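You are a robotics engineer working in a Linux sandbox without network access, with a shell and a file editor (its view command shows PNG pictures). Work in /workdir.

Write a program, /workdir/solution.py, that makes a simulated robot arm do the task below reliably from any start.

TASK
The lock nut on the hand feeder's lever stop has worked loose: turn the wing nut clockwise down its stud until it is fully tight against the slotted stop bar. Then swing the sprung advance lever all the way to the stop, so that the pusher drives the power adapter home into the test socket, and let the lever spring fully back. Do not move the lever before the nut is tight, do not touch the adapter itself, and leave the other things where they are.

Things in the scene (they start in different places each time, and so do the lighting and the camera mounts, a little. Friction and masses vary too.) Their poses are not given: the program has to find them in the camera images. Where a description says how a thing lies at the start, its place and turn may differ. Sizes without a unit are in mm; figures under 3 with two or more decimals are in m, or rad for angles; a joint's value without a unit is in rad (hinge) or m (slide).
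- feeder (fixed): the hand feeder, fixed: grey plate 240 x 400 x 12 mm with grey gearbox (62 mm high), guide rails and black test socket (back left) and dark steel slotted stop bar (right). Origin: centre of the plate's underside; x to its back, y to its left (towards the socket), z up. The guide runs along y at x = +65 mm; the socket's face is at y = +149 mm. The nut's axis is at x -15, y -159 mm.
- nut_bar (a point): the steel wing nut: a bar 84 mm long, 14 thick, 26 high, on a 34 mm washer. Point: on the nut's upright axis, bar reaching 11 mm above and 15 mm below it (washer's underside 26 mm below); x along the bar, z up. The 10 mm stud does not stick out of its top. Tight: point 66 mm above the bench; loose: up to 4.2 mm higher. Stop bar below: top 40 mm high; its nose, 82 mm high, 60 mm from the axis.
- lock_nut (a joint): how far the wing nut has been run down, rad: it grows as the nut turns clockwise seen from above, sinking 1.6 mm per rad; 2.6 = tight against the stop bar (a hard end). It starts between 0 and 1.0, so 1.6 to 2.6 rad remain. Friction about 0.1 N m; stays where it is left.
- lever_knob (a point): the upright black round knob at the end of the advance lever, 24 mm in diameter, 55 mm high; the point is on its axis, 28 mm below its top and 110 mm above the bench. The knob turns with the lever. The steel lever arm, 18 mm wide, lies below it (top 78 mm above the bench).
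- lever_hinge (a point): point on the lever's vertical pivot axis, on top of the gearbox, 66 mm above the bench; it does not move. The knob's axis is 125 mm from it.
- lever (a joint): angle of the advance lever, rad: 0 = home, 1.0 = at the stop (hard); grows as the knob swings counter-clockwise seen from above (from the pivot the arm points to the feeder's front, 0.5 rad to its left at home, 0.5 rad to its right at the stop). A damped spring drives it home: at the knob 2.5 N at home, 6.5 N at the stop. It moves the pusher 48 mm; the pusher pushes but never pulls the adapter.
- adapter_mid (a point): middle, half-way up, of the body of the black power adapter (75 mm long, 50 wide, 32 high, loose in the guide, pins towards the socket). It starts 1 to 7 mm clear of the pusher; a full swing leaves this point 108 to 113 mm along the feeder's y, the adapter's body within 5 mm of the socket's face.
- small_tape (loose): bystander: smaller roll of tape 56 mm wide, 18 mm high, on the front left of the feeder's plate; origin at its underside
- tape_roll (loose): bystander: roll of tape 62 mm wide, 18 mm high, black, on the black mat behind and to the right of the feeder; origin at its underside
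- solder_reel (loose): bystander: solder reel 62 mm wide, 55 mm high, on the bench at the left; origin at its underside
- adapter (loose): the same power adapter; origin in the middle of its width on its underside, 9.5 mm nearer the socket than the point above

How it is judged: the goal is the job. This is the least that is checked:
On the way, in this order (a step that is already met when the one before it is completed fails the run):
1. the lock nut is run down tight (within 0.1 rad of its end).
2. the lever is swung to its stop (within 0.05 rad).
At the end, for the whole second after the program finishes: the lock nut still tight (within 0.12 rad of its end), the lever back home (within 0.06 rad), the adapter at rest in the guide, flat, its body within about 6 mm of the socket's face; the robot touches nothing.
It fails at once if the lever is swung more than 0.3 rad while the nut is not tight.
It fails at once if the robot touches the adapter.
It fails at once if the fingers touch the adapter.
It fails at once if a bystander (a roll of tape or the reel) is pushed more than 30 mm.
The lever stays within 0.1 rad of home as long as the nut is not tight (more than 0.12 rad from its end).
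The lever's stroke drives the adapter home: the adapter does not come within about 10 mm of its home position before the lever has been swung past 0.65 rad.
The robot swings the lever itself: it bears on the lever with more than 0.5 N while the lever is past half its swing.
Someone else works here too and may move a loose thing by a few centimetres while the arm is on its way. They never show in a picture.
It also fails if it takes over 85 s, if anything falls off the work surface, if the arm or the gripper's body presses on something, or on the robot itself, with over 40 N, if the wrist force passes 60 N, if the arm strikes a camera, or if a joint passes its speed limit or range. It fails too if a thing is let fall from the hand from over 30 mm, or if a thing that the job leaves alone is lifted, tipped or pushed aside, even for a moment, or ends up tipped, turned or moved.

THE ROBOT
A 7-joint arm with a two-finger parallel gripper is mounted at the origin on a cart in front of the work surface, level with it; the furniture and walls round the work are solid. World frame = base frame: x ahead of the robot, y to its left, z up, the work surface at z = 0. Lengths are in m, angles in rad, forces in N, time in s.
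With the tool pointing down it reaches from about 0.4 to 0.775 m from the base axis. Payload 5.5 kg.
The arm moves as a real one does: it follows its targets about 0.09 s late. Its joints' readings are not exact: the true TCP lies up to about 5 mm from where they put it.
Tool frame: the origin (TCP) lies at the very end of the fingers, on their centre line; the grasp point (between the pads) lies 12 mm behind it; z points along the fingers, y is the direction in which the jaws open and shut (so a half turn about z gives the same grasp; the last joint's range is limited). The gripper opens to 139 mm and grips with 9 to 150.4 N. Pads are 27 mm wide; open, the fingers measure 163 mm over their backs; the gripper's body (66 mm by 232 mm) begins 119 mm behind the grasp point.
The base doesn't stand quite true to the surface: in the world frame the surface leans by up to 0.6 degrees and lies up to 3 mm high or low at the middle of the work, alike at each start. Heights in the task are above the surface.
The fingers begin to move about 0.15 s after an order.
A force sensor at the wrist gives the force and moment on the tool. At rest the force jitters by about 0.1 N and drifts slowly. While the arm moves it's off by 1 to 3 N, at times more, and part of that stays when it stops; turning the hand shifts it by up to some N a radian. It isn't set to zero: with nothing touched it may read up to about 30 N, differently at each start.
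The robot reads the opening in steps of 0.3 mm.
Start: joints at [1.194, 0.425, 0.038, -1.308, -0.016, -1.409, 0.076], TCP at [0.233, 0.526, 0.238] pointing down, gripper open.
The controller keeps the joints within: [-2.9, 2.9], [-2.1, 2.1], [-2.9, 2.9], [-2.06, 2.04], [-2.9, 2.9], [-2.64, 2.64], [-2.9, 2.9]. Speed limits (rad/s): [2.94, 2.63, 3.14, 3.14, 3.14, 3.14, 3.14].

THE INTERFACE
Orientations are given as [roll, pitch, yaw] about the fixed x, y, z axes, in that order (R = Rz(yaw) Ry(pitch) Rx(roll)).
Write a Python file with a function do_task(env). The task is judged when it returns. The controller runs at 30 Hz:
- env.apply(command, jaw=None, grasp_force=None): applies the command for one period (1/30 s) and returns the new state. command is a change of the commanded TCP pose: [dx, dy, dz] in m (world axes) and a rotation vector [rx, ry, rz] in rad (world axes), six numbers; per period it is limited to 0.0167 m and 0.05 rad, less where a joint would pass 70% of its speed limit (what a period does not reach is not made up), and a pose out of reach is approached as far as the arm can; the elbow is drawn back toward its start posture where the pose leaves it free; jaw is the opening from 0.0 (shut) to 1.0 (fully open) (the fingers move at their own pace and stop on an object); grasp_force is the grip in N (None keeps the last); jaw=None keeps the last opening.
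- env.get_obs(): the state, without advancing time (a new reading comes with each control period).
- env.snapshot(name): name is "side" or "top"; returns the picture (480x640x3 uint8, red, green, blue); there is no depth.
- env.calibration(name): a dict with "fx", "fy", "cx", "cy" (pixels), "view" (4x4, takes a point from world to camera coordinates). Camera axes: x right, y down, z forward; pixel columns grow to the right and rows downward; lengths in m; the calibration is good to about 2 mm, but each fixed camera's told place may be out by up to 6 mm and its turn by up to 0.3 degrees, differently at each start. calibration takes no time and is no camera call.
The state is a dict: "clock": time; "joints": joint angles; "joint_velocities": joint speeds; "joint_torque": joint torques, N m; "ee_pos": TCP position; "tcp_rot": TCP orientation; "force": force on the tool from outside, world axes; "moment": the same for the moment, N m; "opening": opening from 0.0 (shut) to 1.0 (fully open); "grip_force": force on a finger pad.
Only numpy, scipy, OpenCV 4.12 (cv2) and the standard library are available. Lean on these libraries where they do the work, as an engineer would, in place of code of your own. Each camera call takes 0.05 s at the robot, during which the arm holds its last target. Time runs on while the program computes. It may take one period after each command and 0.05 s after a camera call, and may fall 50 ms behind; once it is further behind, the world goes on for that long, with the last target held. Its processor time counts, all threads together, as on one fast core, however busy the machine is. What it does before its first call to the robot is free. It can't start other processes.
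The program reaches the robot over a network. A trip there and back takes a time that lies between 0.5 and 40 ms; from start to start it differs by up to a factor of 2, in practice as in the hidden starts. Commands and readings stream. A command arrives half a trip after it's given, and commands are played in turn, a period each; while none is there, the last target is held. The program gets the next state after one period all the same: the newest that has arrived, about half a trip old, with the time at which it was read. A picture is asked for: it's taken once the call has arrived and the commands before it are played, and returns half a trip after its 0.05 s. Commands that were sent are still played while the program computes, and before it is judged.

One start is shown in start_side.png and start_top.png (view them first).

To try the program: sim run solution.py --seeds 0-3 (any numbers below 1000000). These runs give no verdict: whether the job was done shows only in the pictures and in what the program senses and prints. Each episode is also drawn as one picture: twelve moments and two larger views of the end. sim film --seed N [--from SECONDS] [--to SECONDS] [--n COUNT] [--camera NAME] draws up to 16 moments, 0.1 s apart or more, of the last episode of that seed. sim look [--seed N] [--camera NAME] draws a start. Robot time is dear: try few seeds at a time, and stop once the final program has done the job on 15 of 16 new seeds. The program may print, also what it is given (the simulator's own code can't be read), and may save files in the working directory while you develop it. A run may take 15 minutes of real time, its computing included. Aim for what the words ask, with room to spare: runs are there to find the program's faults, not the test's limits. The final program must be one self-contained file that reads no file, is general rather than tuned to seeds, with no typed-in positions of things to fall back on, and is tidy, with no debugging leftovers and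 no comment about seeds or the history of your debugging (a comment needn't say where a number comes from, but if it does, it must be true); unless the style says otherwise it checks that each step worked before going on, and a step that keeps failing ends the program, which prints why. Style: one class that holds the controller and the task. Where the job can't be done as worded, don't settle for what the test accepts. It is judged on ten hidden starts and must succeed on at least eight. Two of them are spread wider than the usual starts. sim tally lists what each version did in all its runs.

View /workdir/start_side.png

View /workdir/start_top.png

```bash
cd /workdir; ls -la; sim --help; sim run --help; sim look --help; sim film --help; nproc; python3 -V
```

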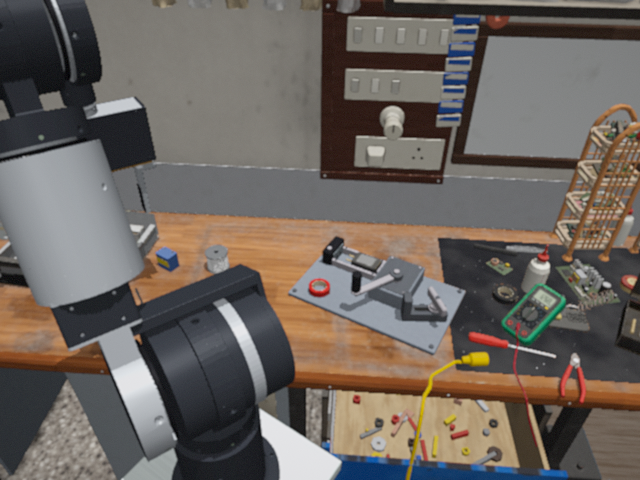

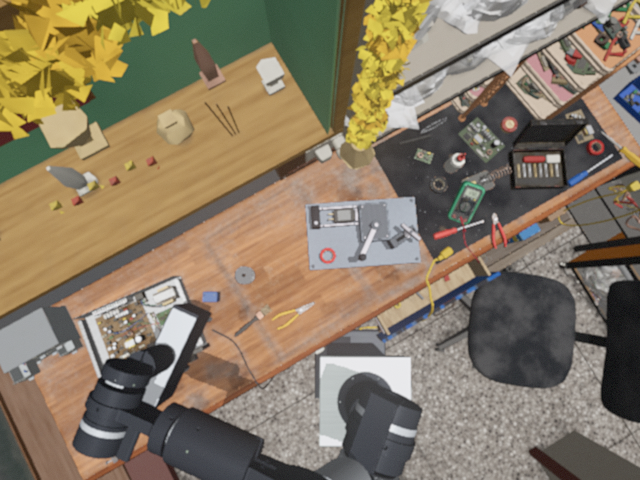

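```text
total 956
drwxr-xr-x  3 agent agent   4096 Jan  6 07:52 .
drwxr-xr-x 23 root  root    4096 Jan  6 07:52 ..
drwxr-xr-x  2 agent agent   4096 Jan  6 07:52 pics
-rw-r--r--  1 agent agent 454038 Jan  1  1970 start_side.png
-rw-r--r--  1 agent agent 510492 Jan  1  1970 start_top.png
usage: sim [-h] {run,look,film,tally} ...

positional arguments:
  {run,look,film,tally}

options:
  -h, --help            show this help message and exit
usage: sim run [-h] [--seeds SEEDS] [--film] program

positional arguments:
  program

options:
  -h, --help     show this help message and exit
  --seeds SEEDS
  --film
usage: sim look [-h] [--seed SEED] [--camera CAMERA]

options:
  -h, --help       show this help message and exit
  --seed SEED
  --camera CAMERA
usage: sim film [-h] [--seed SEED] [--from START] [--to STOP] [--n N]
                [--camera CAMERA]

options:
  -h, --help       show this help message and exit
  --seed SEED
  --from START
  --to STOP
  --n N
  --camera CAMERA
4
Python 3.13.15
```

```bash
cd /workdir; mkdir -p data; cat > cap.py <<'E'
import numpy as np, cv2, pickle, time, os
def do_task(env):
    d={}
    for n in ("side","top"):
        d[n]=env.snapshot(n); d[n+"_cal"]=env.calibration(n)
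    d["side2"]=env.snapshot("side")
    d["obs"]=env.get_obs()
    k=len(os.listdir("/workdir/data"))
    pickle.dump(d,open("/workdir/data/s%d_%d.pkl"%(k,os.getpid()),"wb"))
    np.set_printoptions(precision=4,suppress=True)
    print(d["side_cal"],d["top_cal"],d["obs"])
E
sim run cap.py --seeds 0-3; ls data pics; sim look --seed 5; sim tally
```

```text
seed 0: ran (1.52 s)
  peaks (forces smoothed over 0.04 s; joint_speed as a share of its limit): {'wrist_N': 0.04, 'joint_speed': 0.0}
  printed:
    {'fx': 504.43494244821414, 'fy': 504.43494244821414, 'cx': 317.96487489721875, 'cy': 246.01114518888068, 'view': array([[ 0.5164, -0.8561, -0.0222, -0.1507],
           [-0.5289, -0.2984, -0.7945,  0.4192],
           [ 0.6735,  0.422 , -0.6068,  0.9259],
           [ 0.    ,  0.    ,  0.    ,  1.    ]])} {'fx': 413.4236245181063, 'fy': 413.4236245181063, 'cx': 320.09479604756854, 'cy': 236.04421388618997, 'view': array([[ 0.0026, -1.    , -0.0041,  0.1883],
           [-0.9913, -0.0021, -0.132 ,  0.5886],
           [ 0.1319,  0.0044, -0.9912,  1.4067],
           [ 0.    ,  0.    ,  0.    ,  1.    ]])} {'clock': 0.2083, 'joints': array([ 1.1936,  0.4248,  0.0377, -1.309 , -0.0155, -1.4088,  0.0764]), 'joint_velocities': array([ 0.0007,  0.0016, -0.0004,  0.0007,  0.0032, -0.0019, -0.0025]), 'joint_torque': array([  0.144 , -73.0376,  -3.0844,  25.7061,  -1.8471,  -0.0607,
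             0.0233]), 'ee_pos': array([0.2326, 0.5255, 0.2382]), 'tcp_rot': array([-3.1415,  0.0007,  1.154 ]), 'force': array([  7.7868,  15.2781, -25.541 ]), 'moment': array([ 0.3531, -0.4537, -0.1623]), 'grip_force': 0.0, 'opening': 0.9990627253064168}
seed 1: ran (1.55 s)
  peaks (forces smoothed over 0.04 s; joint_speed as a share of its limit): {'wrist_N': 0.04, 'joint_speed': 0.0}
  printed:
    {'fx': 504.43494244821414, 'fy': 504.43494244821414, 'cx': 317.96487489721875, 'cy': 246.01114518888068, 'view': array([[ 0.5206, -0.8537, -0.0105, -0.1635],
           [-0.5443, -0.3223, -0.7745,  0.4161],
           [ 0.6579,  0.4089, -0.6325,  0.9398],
           [ 0.    ,  0.    ,  0.    ,  1.    ]])} {'fx': 413.4236245181063, 'fy': 413.4236245181063, 'cx': 320.09479604756854, 'cy': 236.04421388618997, 'view': array([[-0.0192, -0.9998, -0.002 ,  0.1833],
           [-0.9939,  0.0193, -0.1088,  0.5512],
           [ 0.1088, -0.0001, -0.9941,  1.4163],
           [ 0.    ,  0.    ,  0.    ,  1.    ]])} {'clock': 0.2333, 'joints': array([ 1.1936,  0.4248,  0.0377, -1.309 , -0.0155, -1.4088,  0.0764]), 'joint_velocities': array([ 0.0035, -0.0003, -0.0005,  0.001 , -0.0014,  0.0028,  0.0014]), 'joint_torque': array([  0.1383, -73.0469,  -3.0811,  25.7401,  -1.8197,  -0.0634,
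            -0.0047]), 'ee_pos': array([0.2325, 0.5255, 0.2382]), 'tcp_rot': array([-3.1414,  0.0007,  1.154 ]), 'force': array([  2.4334, -14.4826,  -6.6089]), 'moment': array([-0.1635,  0.0623, -0.1889]), 'grip_force': 0.0, 'opening': 0.9990627253064168}
seed 2: ran (1.51 s)
  peaks (forces smoothed over 0.04 s; joint_speed as a share of its limit): {'wrist_N': 0.04, 'joint_speed': 0.0}
  printed:
    {'fx': 504.43494244821414, 'fy': 504.43494244821414, 'cx': 317.96487489721875, 'cy': 246.01114518888068, 'view': array([[ 0.5379, -0.8428, -0.0208, -0.1516],
           [-0.5167, -0.3101, -0.7981,  0.448 ],
           [ 0.6661,  0.44  , -0.6022,  0.9226],
           [ 0.    ,  0.    ,  0.    ,  1.    ]])} {'fx': 413.4236245181063, 'fy': 413.4236245181063, 'cx': 320.09479604756854, 'cy': 236.04421388618997, 'view': array([[-0.0292, -0.9995, -0.0126,  0.1949],
           [-0.9913,  0.0306, -0.1283,  0.567 ],
           [ 0.1286,  0.0087, -0.9917,  1.4338],
           [ 0.    ,  0.    ,  0.    ,  1.    ]])} {'clock': 0.2, 'joints': array([ 1.1936,  0.4248,  0.0377, -1.309 , -0.0155, -1.4088,  0.0764]), 'joint_velocities': array([-0.0032,  0.0005,  0.0001, -0.0007, -0.0019, -0.0008,  0.0012]), 'joint_torque': array([  0.1917, -73.1002,  -3.0572,  25.7068,  -1.8208,  -0.0633,
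            -0.0213]), 'ee_pos': array([0.2325, 0.5255, 0.2382]), 'tcp_rot': array([-3.1414,  0.0007,  1.154 ]), 'force': array([ -0.6994,  -5.7944, -22.2056]), 'moment': array([ 0.1978,  0.2791, -0.0805]), 'grip_force': 0.0, 'opening': 0.9990627253064168}
seed 3: ran (1.52 s)
  peaks (forces smoothed over 0.04 s; joint_speed as a share of its limit): {'wrist_N': 0.04, 'joint_speed': 0.0}
  printed:
    {'fx': 504.43494244821414, 'fy': 504.43494244821414, 'cx': 317.96487489721875, 'cy': 246.01114518888068, 'view': array([[ 0.5553, -0.8313,  0.0235, -0.1713],
           [-0.4971, -0.3545, -0.792 ,  0.4158],
           [ 0.6667,  0.4281, -0.6101,  0.9396],
           [ 0.    ,  0.    ,  0.    ,  1.    ]])} {'fx': 413.4236245181063, 'fy': 413.4236245181063, 'cx': 320.09479604756854, 'cy': 236.04421388618997, 'view': array([[-0.0124, -0.9999, -0.0098,  0.1841],
           [-0.9932,  0.0135, -0.1157,  0.5663],
           [ 0.1158,  0.0083, -0.9932,  1.4344],
           [ 0.    ,  0.    ,  0.    ,  1.    ]])} {'clock': 0.2083, 'joints': array([ 1.1936,  0.4248,  0.0377, -1.309 , -0.0155, -1.4088,  0.0764]), 'joint_velocities': array([-0.0001, -0.0005, -0.0029, -0.0006,  0.001 ,  0.0013, -0.0005]), 'joint_torque': array([  0.1868, -73.0426,  -3.0849,  25.757 ,  -1.8435,  -0.0623,
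            -0.0056]), 'ee_pos': array([0.2326, 0.5255, 0.2382]), 'tcp_rot': array([-3.1415,  0.0007,  1.154 ]), 'force': array([ 7.0207, -0.1379,  0.5598]), 'moment': array([ 0.0088, -0.0984, -0.057 ]), 'grip_force': 0.0, 'opening': 0.9990627253064168}
4 run
data:
s0_885.pkl
s1_884.pkl
s2_883.pkl
s3_887.pkl

pics:
picture: /workdir/pics/look_1.png
version 1, cap.py: 4 runs, on seeds 0-3; peak wrist force 0 N, highest fall 0 mm, largest shift of a thing to be left alone 0 mm
The program as it stands hasn't run.
```

```bash
cd /workdir; cat > view.py <<'E'
import numpy as np, cv2, pickle, glob,sys
fs=sorted(glob.glob("data/s*.pkl"))
def proj(c,p):
    q=c["view"][:3,:3]@p+c["view"][:3,3]; return np.array([c["fx"]*q[0]/q[2]+c["cx"],c["fy"]*q[1]/q[2]+c["cy"]])
for n,box,s in (("top",(280,160,460,300),5),("side",(270,210,490,370),4)):
    ims=[]
    for f in fs[:4]:
        d=pickle.load(open(f,"rb")); im=d[n][box[1]:box[3],box[0]:box[2],::-1]
        ims.append(cv2.resize(im,None,fx=s,fy=s,interpolation=cv2.INTER_CUBIC))
    cv2.imwrite("v_%s.png"%n,np.vstack([np.hstack(ims[:2]),np.hstack(ims[2:])]))
d=pickle.load(open(fs[0],"rb")); print(np.std(d["side"].astype(float)-d["side2"]))
E
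python3 view.py
```

View /workdir/v_top.png

View /workdir/v_side.png

View /workdir/pics/look_1.png

```text
1.7261803992019502
```

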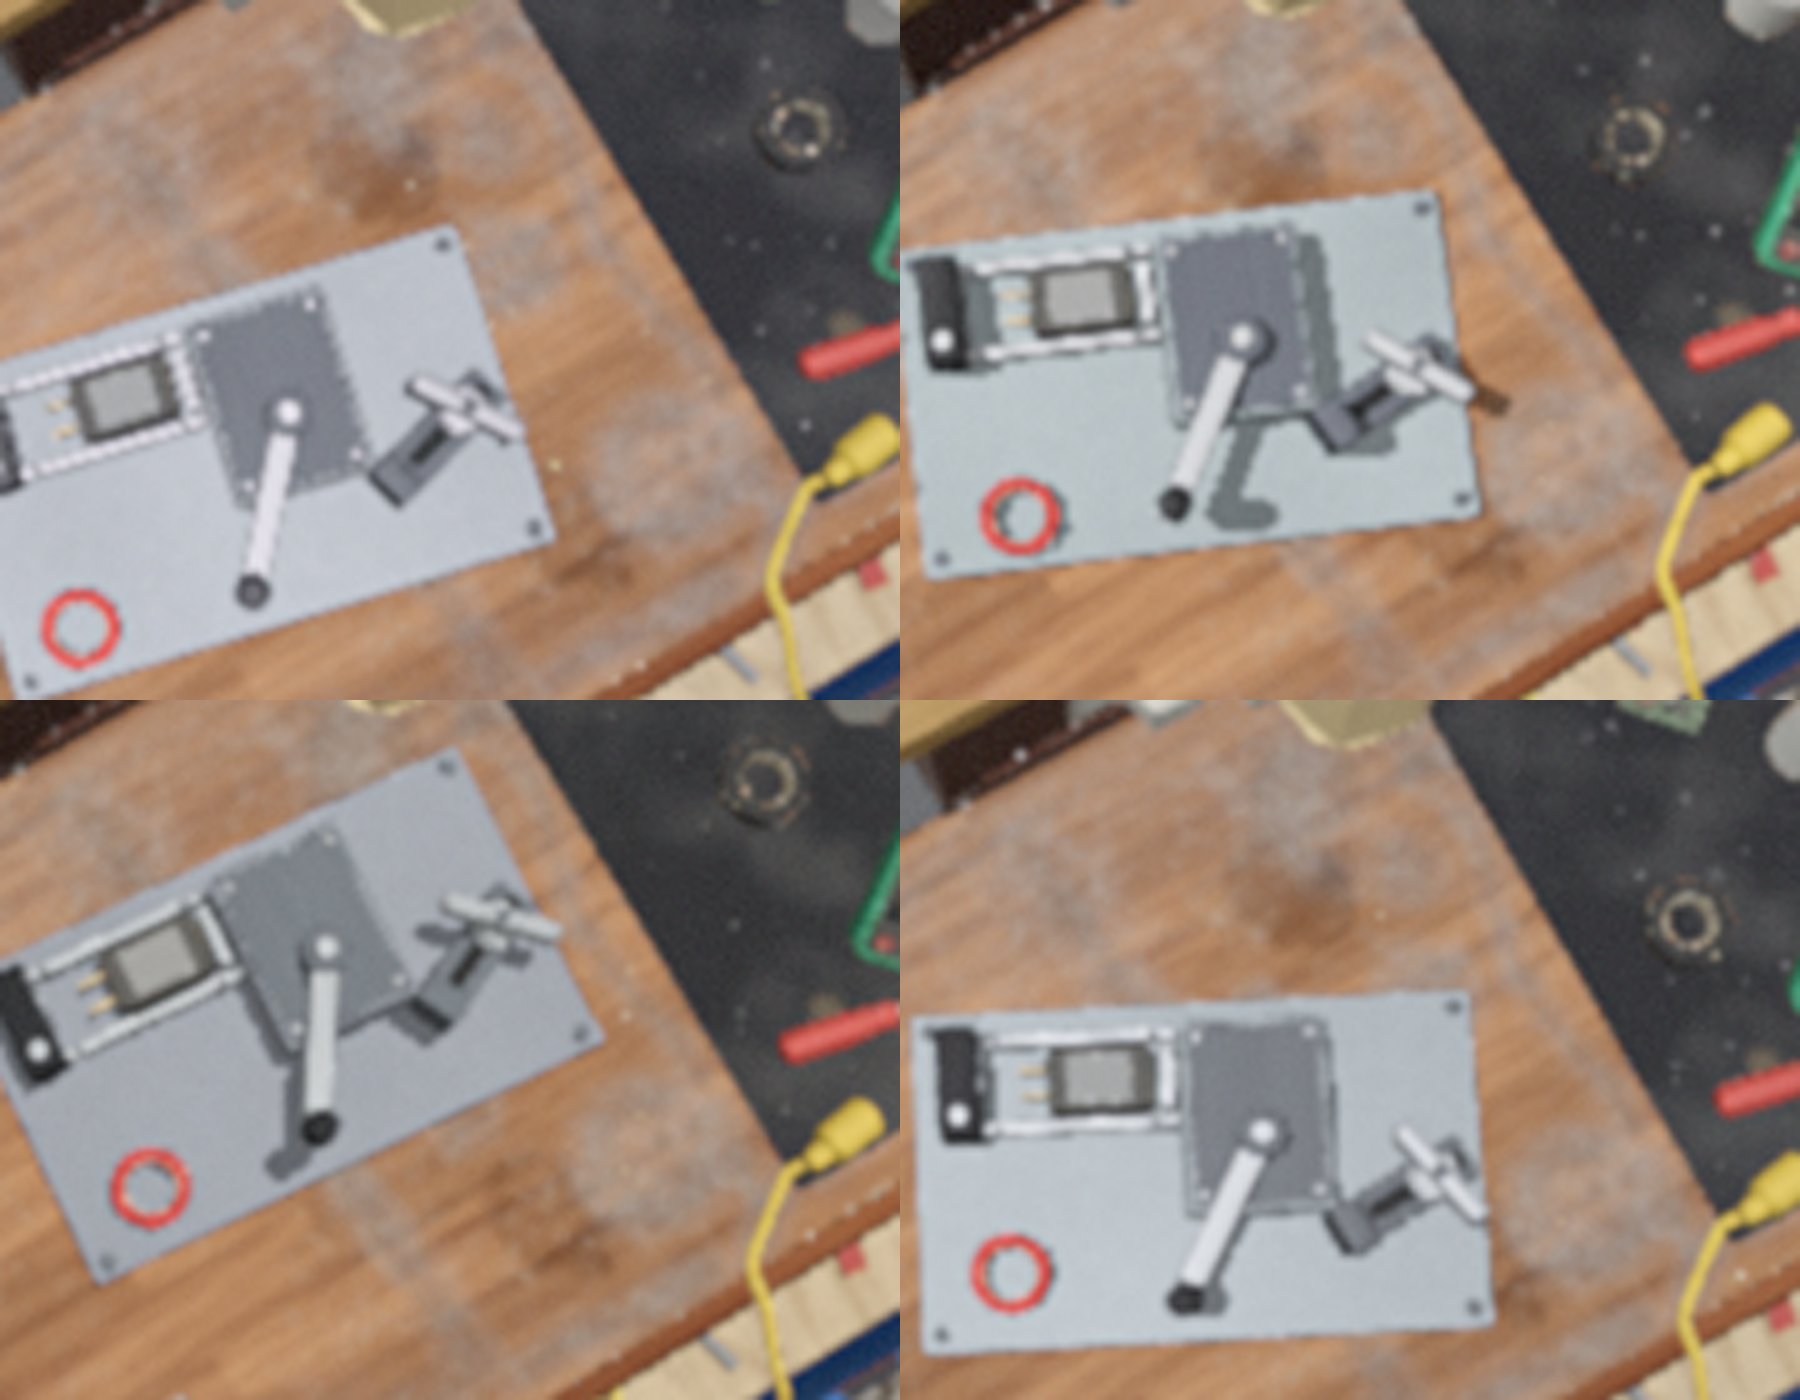

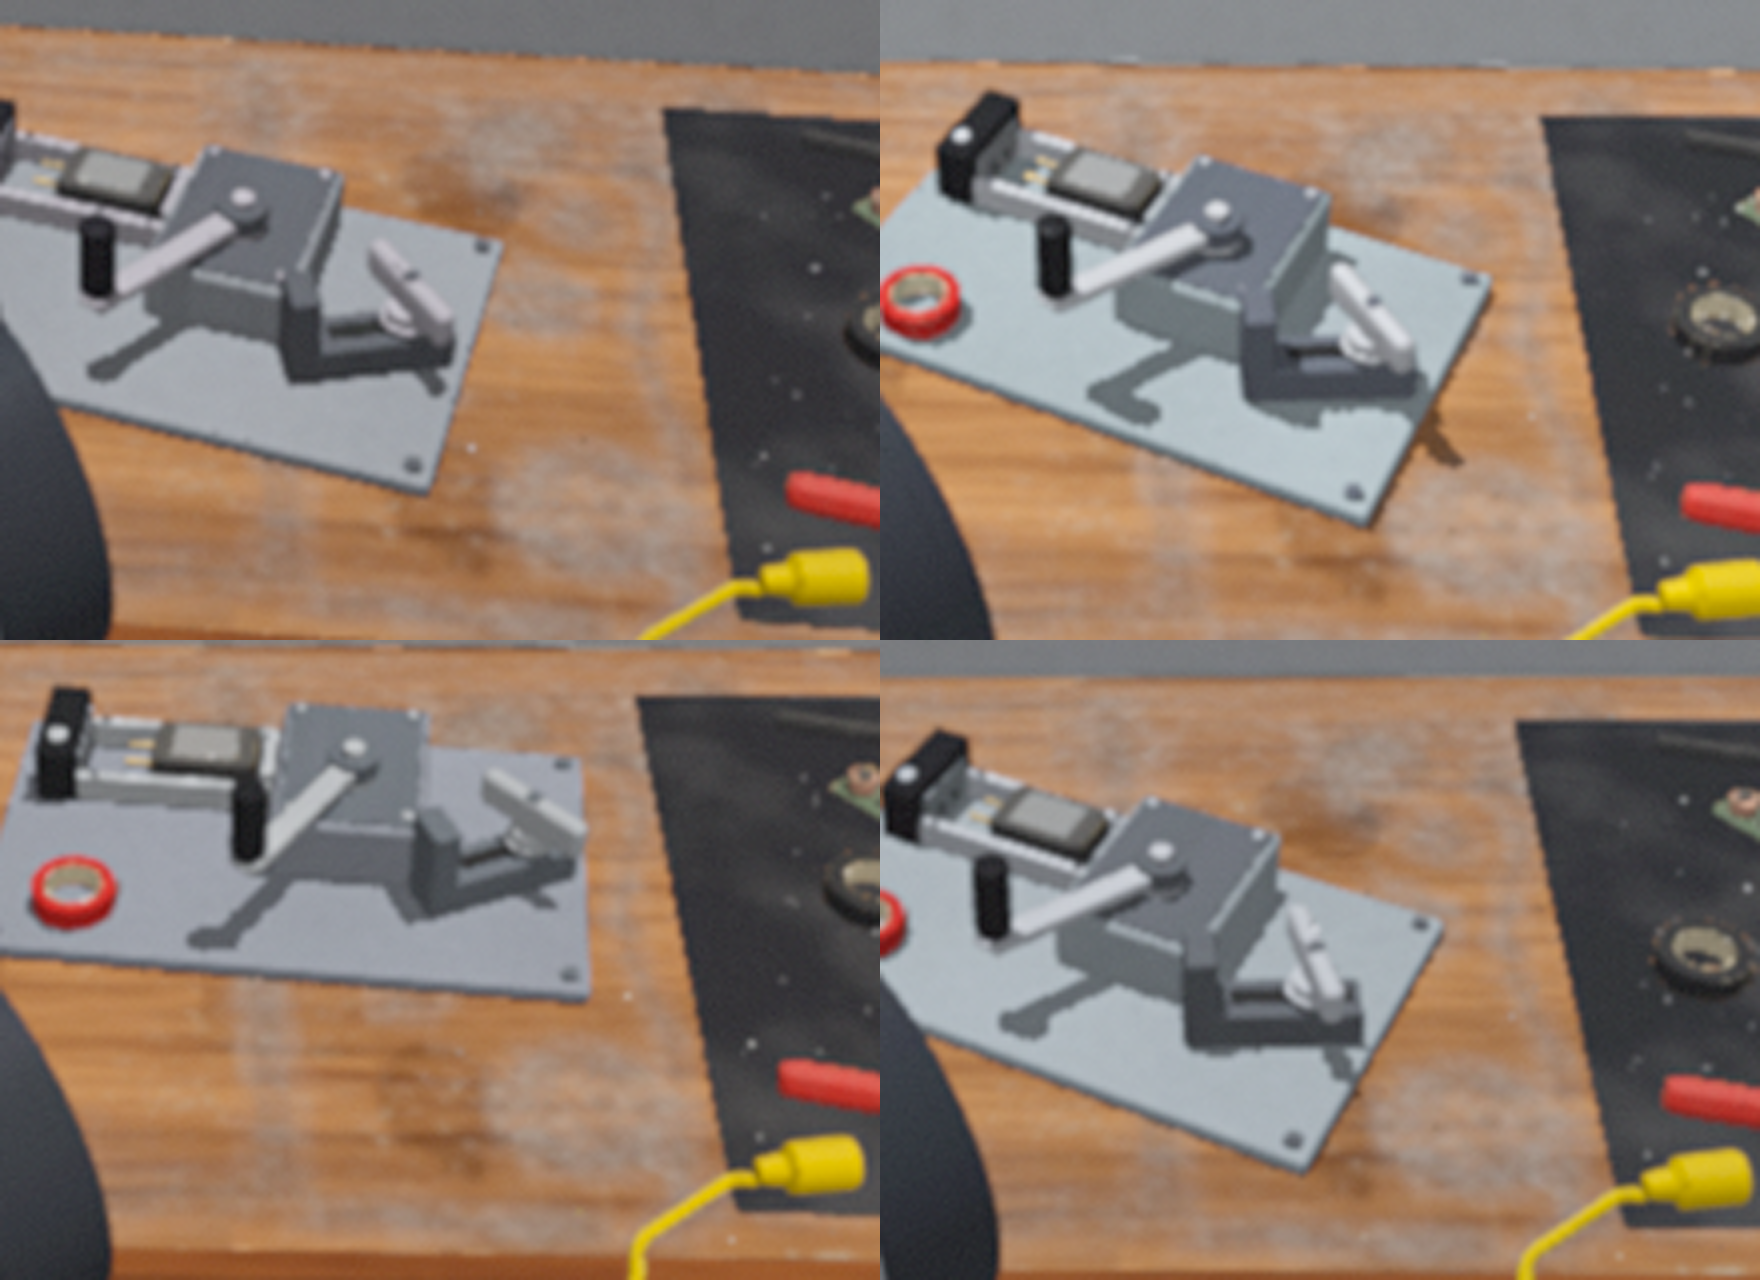

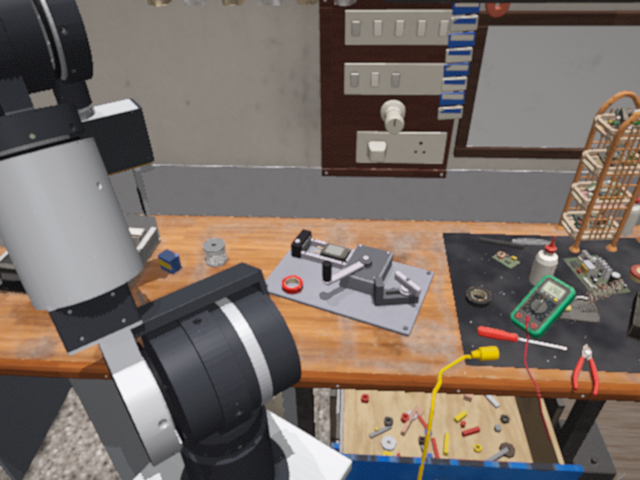

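```bash
cd /workdir; cat > vis.py <<'E'
import numpy as np, cv2, pickle, glob, time
from scipy.optimize import least_squares
from scipy.ndimage import map_coordinates
PH=np.array([.12,.2]); PT=.012
def rot2(a): return np.array([[np.cos(a),-np.sin(a)],[np.sin(a),np.cos(a)]])
def project(cal,xy,z):
    v=np.asarray(cal["view"]); q=xy@v[:3,:2].T+np.asarray(z)[...,None]*v[:3,2]+v[:3,3]
    return q[...,:2]/q[...,2:]*[cal["fx"],cal["fy"]]+[cal["cx"],cal["cy"]]
def sample(img,cal,xy,z):
    uv=project(cal,xy,z).astype(np.float32)
    return cv2.remap(img,uv[...,0],uv[...,1],cv2.INTER_LINEAR,borderMode=cv2.BORDER_REPLICATE)
def grid(xs,ys): return np.stack(np.meshgrid(xs,ys,indexing="ij"),-1)
def greyness(img):
    f=img.astype(np.float32); r,g,b=f[...,0],f[...,1],f[...,2]
    return b-0.6*r   
def coarse(img,cal):
    f=img.astype(np.float32)
    m=((f[...,2]>0.88*f[...,0])&(f.min(2)>70)).astype(np.float32)
    st=.008; xs=np.arange(.05,1.05,st); ys=np.arange(-.7,.7,st)
    plan=sample(m,cal,grid(xs,ys),PT)
    k=np.arange(-34,35)*st; best=(-9,)
    for yaw in np.arange(-np.pi/2,np.pi/2,.05):
        d=(np.abs(grid(k,k)@rot2(yaw))-PH).max(-1)
        ins=(d<0)&(d>-.03); out=(d>0)&(d<.025)
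        t=(ins/ins.sum()-out/out.sum()).astype(np.float32)
        s=cv2.matchTemplate(plan,t,cv2.TM_CCORR); i,j=np.unravel_index(s.argmax(),s.shape)
        if s[i,j]>best[0]: best=(s[i,j],xs[i+34],ys[j+34],yaw)
    return best[0],np.array(best[1:])
def refine(img,cal,pose,free_z=False):
    g=greyness(img)
    pts=[];nr=[]
    for ax in (0,1):
        for s in (-1,1):
            for t in np.arange(-PH[1-ax]+.01,PH[1-ax]-.009,.005):
                p=np.zeros(2);n=np.zeros(2);p[ax]=s*PH[ax];p[1-ax]=t;n[ax]=s;pts.append(p);nr.append(n)
    pts=np.array(pts);nr=np.array(nr)
    for reach in (.02,.008):
        o=np.arange(-reach,reach,.0005); R=rot2(pose[2])
        P=pose[:2]+(pts[:,None]+o[None,:,None]*nr[:,None])@R.T
        pr=cv2.GaussianBlur(sample(g,cal,P,PT),(0,0),3,sigmaY=.01)
        d=-np.gradient(pr,axis=1); i=d.argmax(1); ok=d.max(1)>.4*np.median(d.max(1))
        E=P[np.arange(len(P)),i][ok]
        fn=lambda p:(((E-p[:2])@rot2(p[2])-pts[ok])*nr[ok]).sum(1)
        r=least_squares(fn,pose,loss="cauchy",f_scale=.001); pose=r.x
    res=r.fun
    return pose,np.mean(np.abs(res)<.002),[np.round(1e3*np.median(res[(nr[ok]==n).all(1)]),1) for n in ([-1,0],[1,0],[0,-1],[0,1])]
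if __name__=="__main__":
    np.set_printoptions(precision=4,suppress=True)
    rows=[]
    for f in sorted(glob.glob("data/s*.pkl")):
        d=pickle.load(open(f,"rb")); t=time.process_time()
        s,p=coarse(d["top"],d["top_cal"]); print(f,s,p,time.process_time()-t)
        row=[]
        for n in ("top","side"):
            q,fr,res=refine(d[n],d[n+"_cal"],p); print(n,q,fr,res)
            if n=="top":
              for z in (.079,.138):
                G=q[:2]+grid(np.arange(.15,-.15,-.001),np.arange(.23,-.23,-.001))@rot2(q[2]).T
                row.append(sample(d[n],d[n+"_cal"],G,z))
            else:
                G=q[:2]+grid(np.arange(.15,-.15,-.001),np.arange(.23,-.23,-.001))@rot2(q[2]).T
                row.append(sample(d[n],d[n+"_cal"],G,.079))
        for r in row: cv2.circle(r,(230+159,150+15),2,(255,0,0),-1)
        rows.append(np.hstack(row))
    cv2.imwrite("v.png",np.vstack(rows)[...,::-1])
E
python3 vis.py
```

View /workdir/v.png

```text
data/s0_885.pkl 0.8970041 [0.514  0.148  0.2792] 0.0792641380000001
top [0.5136 0.1522 0.2831] 0.8442622950819673 [np.float64(1.0), np.float64(1.0), np.float64(2.1), np.float64(0.9)]
side [0.5089 0.1524 0.2869] 0.7593984962406015 [np.float64(0.3), np.float64(4.6), np.float64(0.1), np.float64(1.0)]
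data/s1_884.pkl 0.8397817 [0.578  0.116  0.0792] 0.07061315000000001
top [0.5743 0.1203 0.0817] 0.7868852459016393 [np.float64(1.1), np.float64(1.7), np.float64(1.5), np.float64(1.1)]
side [0.5688 0.1244 0.0826] 0.7724137931034483 [np.float64(-0.1), np.float64(nan), np.float64(0.5), np.float64(4.5)]
data/s2_883.pkl 0.84886664 [0.61   0.116  0.4292] 0.05203144500000012
top [0.6066 0.1174 0.4277] 0.9876543209876543 [np.float64(0.5), np.float64(0.4), np.float64(-0.0), np.float64(-0.0)]
side [0.6031 0.1006 0.4244] 0.9411764705882353 [np.float64(-0.0), np.float64(3.2), np.float64(-0.1), np.float64(-0.0)]
data/s3_887.pkl 0.8726333 [0.53   0.124  0.0292] 0.05920433200000019
top [0.5294 0.1216 0.052 ] 0.9139344262295082 [np.float64(1.0), np.float64(1.0), np.float64(1.3), np.float64(1.0)]
side [0.5174 0.1201 0.017 ] 0.34146341463414637 [np.float64(2.6), np.float64(3.9), np.float64(0.6), np.float64(2.8)]
numpy/_core/fromnumeric.py:3860: RuntimeWarning: Mean of empty slice.
  return _methods._mean(a, axis=axis, dtype=dtype,
numpy/_core/_methods.py:144: RuntimeWarning: invalid value encountered in scalar divide
  ret = ret.dtype.type(ret / rcount)
```

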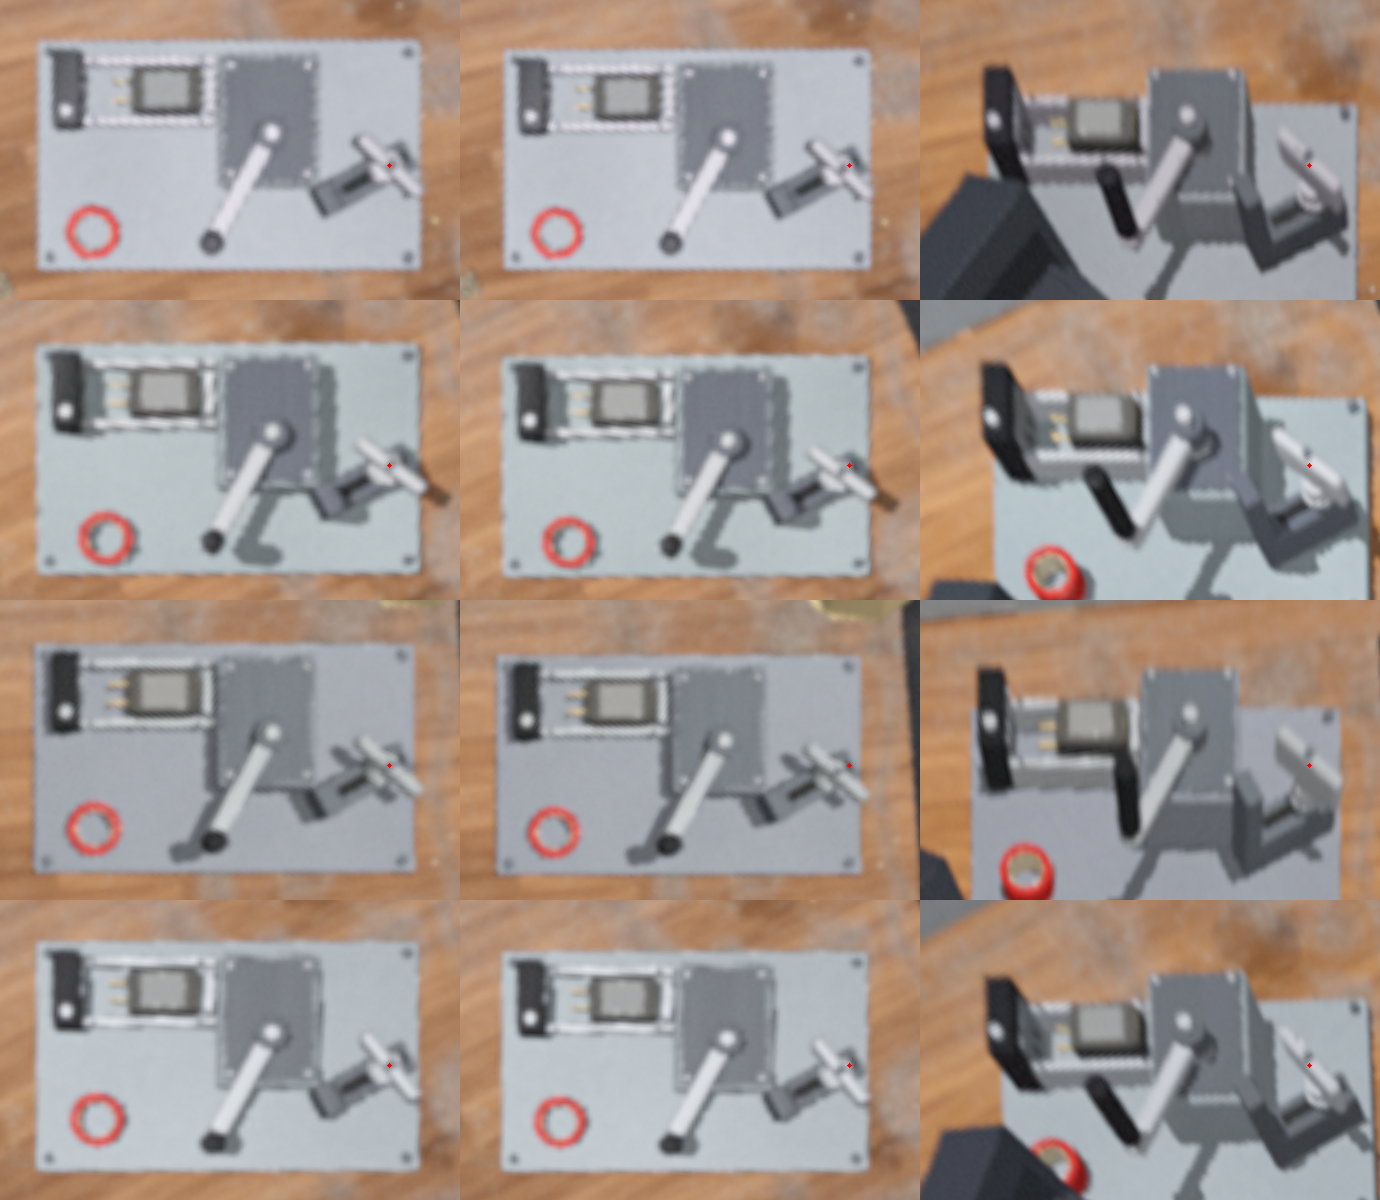

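```bash
cd /workdir; cat > solution.py <<'E'
"""Tighten the feeder's wing nut, then stroke its advance lever and let it spring back.

The cameras find the feeder to about a centimetre; the wrist force sensor does the rest.
Units are m, rad, N and s.  The tool points straight down throughout.
"""
import cv2
import numpy as np
from scipy.optimize import least_squares

DT = 1 / 30
CAMERAS = ("top", "side")

# The feeder, in its own frame.
PLATE_HALF = np.array([0.120, 0.200])
PLATE_TOP = 0.012
NUT_AXIS = np.array([-0.015, -0.159])
NUT_TOP = 0.079                 # mid-way between tight and loose
NUT_THICKNESS = 0.014
NUT_PITCH = 0.0016              # sink per rad
NUT_TRAVEL = (1.6, 2.6)
LEVER_LENGTH = 0.125
LEVER_HOME = np.pi - 0.5        # direction of the arm at home
LEVER_SWING = 1.0
KNOB_TOP = 0.138
KNOB_RADIUS = 0.012
GUIDE_X = 0.065
ADAPTER_TOP = 0.044
ADAPTER_HOME_Y = 0.108          # the least that a full swing leaves

# The robot.
JAW_SPAN = 0.139
WRIST_LIMIT = 2.9
TRAVEL_Z = 0.20


class Failure(Exception):
    """A step did not work; the message says why."""


def rot2(angle):
    c, s = np.cos(angle), np.sin(angle)
    return np.array([[c, -s], [s, c]])


def unit(angle):
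    return np.array([np.cos(angle), np.sin(angle)])


def wrap(angle, period=2 * np.pi):
    return (angle + period / 2) % period - period / 2


def grid(xs, ys):
    return np.stack(np.meshgrid(xs, ys, indexing="ij"), axis=-1)


def to_world(pose, points):
    """Points in the frame pose = (x, y, yaw), in world xy."""
    return pose[:2] + points @ rot2(pose[2]).T


def sample(image, cal, xy, z):
    """The image's values at a 2-D array of world points xy, at height z."""
    view = np.asarray(cal["view"])
    cam = xy @ view[:3, :2].T + np.asarray(z)[..., None] * view[:3, 2] + view[:3, 3]
    uv = (cam[..., :2] / cam[..., 2:] * [cal["fx"], cal["fy"]] + [cal["cx"], cal["cy"]])
    return cv2.remap(image, uv.astype(np.float32), None, cv2.INTER_LINEAR,
                     borderMode=cv2.BORDER_REPLICATE)


class FeederTask:
    def __init__(self, env):
        self.env = env
        self.cal = {name: env.calibration(name) for name in CAMERAS}

    # ---------------------------------------------------------------- vision

    def search_plate(self, image):
        """Rough pose of the plate: the best plate-sized grey rectangle in the top view."""
        grey = (image[..., 2] > 0.85 * image[..., 0]) & (image.min(axis=2) > 65)
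        cell, half = 0.008, 34
        xs, ys = np.arange(0.0, 1.1, cell), np.arange(-0.8, 0.8, cell)
        plan = sample(grey.astype(np.float32), self.cal["top"], grid(xs, ys), PLATE_TOP)
        span = np.arange(-half, half + 1) * cell
        best, pose = -1.0, None
        for yaw in np.arange(-np.pi / 2, np.pi / 2, 0.05):
            outside = (np.abs(grid(span, span) @ rot2(yaw)) - PLATE_HALF).max(axis=-1)
            rim, surround = (outside < 0) & (outside > -0.03), (outside > 0) & (outside < 0.025)
            template = (rim / rim.sum() - surround / surround.sum()).astype(np.float32)
            _, score, _, (j, i) = cv2.minMaxLoc(cv2.matchTemplate(plan, template, cv2.TM_CCORR))
            if score > best:
                best, pose = score, np.array([xs[i + half], ys[j + half], yaw])
        if best < 0.4:
            raise Failure("no feeder plate in the top view")
        return pose

    def fit_plate(self, name, image, pose):
        """Fit the plate's outline in one view; returns the pose and the share of it that fits."""
        cal = self.cal[name]
        eye = np.linalg.inv(cal["view"])[:2, 3]
        greyness = (image[..., 2] - image[..., 0]) / (image[..., 2] + image[..., 0] + 10)
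        points, normals = [], []
        for normal in np.array([[1, 0], [-1, 0], [0, 1], [0, -1]]):
            along = np.abs(normal[::-1])
            end = PLATE_HALF @ along - 0.008
            for s in np.arange(-end, end, 0.005):
                points.append(normal * PLATE_HALF + s * along)
                normals.append(normal)
        points, normals = np.array(points), np.array(normals)
        # Where a side faces the camera, the outline is its lower edge.
        facing = ((eye - to_world(pose, points)) * (normals @ rot2(pose[2]).T)).sum(axis=1) > 0
        z = np.where(facing, 0.0, PLATE_TOP)[:, None]
        for reach in (0.026, 0.012, 0.007):
            offsets = np.arange(-reach, reach, 0.0005)
            rays = to_world(pose, points[:, None] + offsets[:, None] * normals[:, None])
            drop = -np.gradient(cv2.GaussianBlur(sample(greyness, cal, rays, z), (0, 1), 3), axis=1)
            clear = drop.max(axis=1) > 0.4 * np.percentile(drop.max(axis=1), 75)
            edge = rays[np.arange(len(rays)), drop.argmax(axis=1)]

            def misfit(p):
                return (((edge - p[:2]) @ rot2(p[2]) - points) * normals).sum(axis=1)[clear]

            fit = least_squares(misfit, pose, loss="cauchy", f_scale=0.002)
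            pose = fit.x
        return pose, np.sum(np.abs(fit.fun) < 0.003) / len(points)

    def see_nut(self, image):
        """Direction of the nut's bar in the feeder's frame: a bright ridge through its axis."""
        bright = image.mean(axis=2)
        radii = np.r_[-0.038:-0.013:0.002, 0.014:0.039:0.002]
        strip = grid(radii, [-0.012, -0.003, 0.0, 0.003, 0.012])
        angles = np.arange(-np.pi / 2, np.pi / 2, 0.02)
        scores = []
        for angle in angles:
            points = to_world(self.seen, NUT_AXIS + strip @ rot2(angle).T)
            values = sample(bright, self.cal["top"], points, NUT_TOP)
            middle = values[:, 1:4].mean(axis=1)
            scores.append(middle.mean() - middle.std() - 0.4 * values[:, [0, 4]].mean())
        self.dbg=np.array(scores)
        return angles[np.argmax(scores)]

    def see_knob(self, image):
        """The knob in the feeder's frame: the darkest knob-sized spot on the plate's front."""
        xs, ys = np.arange(-0.135, -0.055, 0.001), np.arange(-0.05, 0.07, 0.001)
        points = grid(xs, ys)
        plan = sample(image.mean(axis=2), self.cal["top"], to_world(self.seen, points), KNOB_TOP - 0.015)
        plan = cv2.GaussianBlur(plan, (0, 0), 7)
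        darkest, _, (j, i), _ = cv2.minMaxLoc(plan)
        self.dbg2=darkest/np.median(plan)
        if darkest > 0.75 * np.median(plan):
            raise Failure("the lever's knob is not to be seen at home")
        return points[i, j]

    def see_adapter(self, image):
        """The adapter's middle along the feeder's y: its light label between its dark ends."""
        ys = np.arange(-0.01, 0.165, 0.001)
        points = to_world(self.seen, grid(GUIDE_X + np.arange(-0.01, 0.011, 0.002), ys))
        profile = sample(image.mean(axis=2), self.cal["top"], points, ADAPTER_TOP).mean(axis=0)
        self.dbg3=profile
        return 0
E
cat > vt.py <<'E'
import numpy as np, pickle, glob, time, cv2, sys
from solution import *
np.set_printoptions(precision=4,suppress=True,linewidth=200)
class E:
    def __init__(s,d): s.d=d
    def calibration(s,n): return s.d[n+"_cal"]
for f in sorted(glob.glob("data/s*.pkl")):
    d=pickle.load(open(f,"rb")); T=FeederTask(E(d)); t=time.process_time()
    im={n:d[n].astype(np.float32) for n in CAMERAS}
    p=T.search_plate(im["top"]); a,qa=T.fit_plate("top",im["top"],p); b,qb=T.fit_plate("side",im["side"],a); T.seen=a
    print(f,a,qa,b-a,qb,T.see_nut(im["top"]),T.see_knob(im["top"]),T.dbg2,T.see_adapter(im["top"]),time.process_time()-t)
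    print(T.dbg[::5].astype(int)); print(T.dbg3[::3].astype(int))
E
python3 vt.py
```

```text
data/s0_885.pkl [0.5136 0.1518 0.2842] 0.9713114754098361 [ 0.0062  0.0048 -0.009 ] 0.5819672131147541 0.8092036732051056 [-0.092  0.02 ] 0.6448592 0 0.20786374500000004
[ 67  61  52  40  28  23  31  45  56  64  69  74  81  87  93  97  99  98  95  89  83  85 104 127 133 116  93  80  74  71  70  69]
[128 128 127 126 131 140 147 151 172 200 213 203 172 136 111 104 109 126 153 168 172 172 172 171 172 172 172 172 171 172 172 169 156 133 112 105 116 143 171 187 193 191 187 189 192 194 194 194 194
 195 193 181 151 117  98  97 104 108 108]
data/s1_884.pkl [0.5746 0.1202 0.0849] 0.9590163934426229 [ 0.0044  0.0076 -0.0018] 0.6147540983606558 0.9092036732051056 [-0.095  0.018] 0.6198732 0 0.18267504299999993
[ 53  57  54  46  34  25  27  42  56  62  61  59  63  70  78  84  86  86  84  82  82  88  99 116 135 141 128  98  68  50  46  50]
[122 122 122 123 133 152 164 159 163 192 207 194 153 114 100 103 109 122 147 166 173 174 173 173 174 174 173 173 173 173 173 173 170 151 126 108 108 129 159 177 188 194 197 196 192 174 146 123 116
 118 120 118 104  83  62  56  61  68  73]
data/s2_883.pkl [0.6067 0.1175 0.4278] 0.9754098360655737 [ 0.0071 -0.0121 -0.005 ] 0.7008196721311475 0.8292036732051056 [-0.094  0.024] 0.46667603 0 0.19324215700000003
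[ 46  54  60  55  43  36  44  59  72  77  77  72  65  58  52  52  56  65  75  80  81  83  93 110 121 114  99  86  72  59  49  45]
[129 128 127 128 128 126 114 103 126 173 192 173 132 103  98 100 110 132 153 164 165 165 165 165 165 165 165 165 165 166 166 162 148 124 105  98  94 100 121 146 163 166 165 164 162 165 169 170 170
 170 170 169 161 141 105  70  56  55  57]
data/s3_887.pkl [0.5292 0.1214 0.0531] 0.9959016393442623 [-0.0072  0.0014 -0.0066] 0.569672131147541 0.6692036732051054 [-0.094  0.016] 0.51887476 0 0.16805509100000005
[ 67  63  55  44  31  26  33  47  57  62  65  71  77  83  87  90  92  93  93  94 101 118 135 136 119  99  87  80  76  73  70  68]
[130 130 129 129 140 156 159 161 178 207 220 205 164 123 104 101 104 112 135 155 165 168 168 168 168 167 168 168 168 168 168 168 165 150 125 107 104 116 143 171 183 186 186 187 191 195 196 197 195
 180 150 118 105 110  97  74  64  65  69]
```

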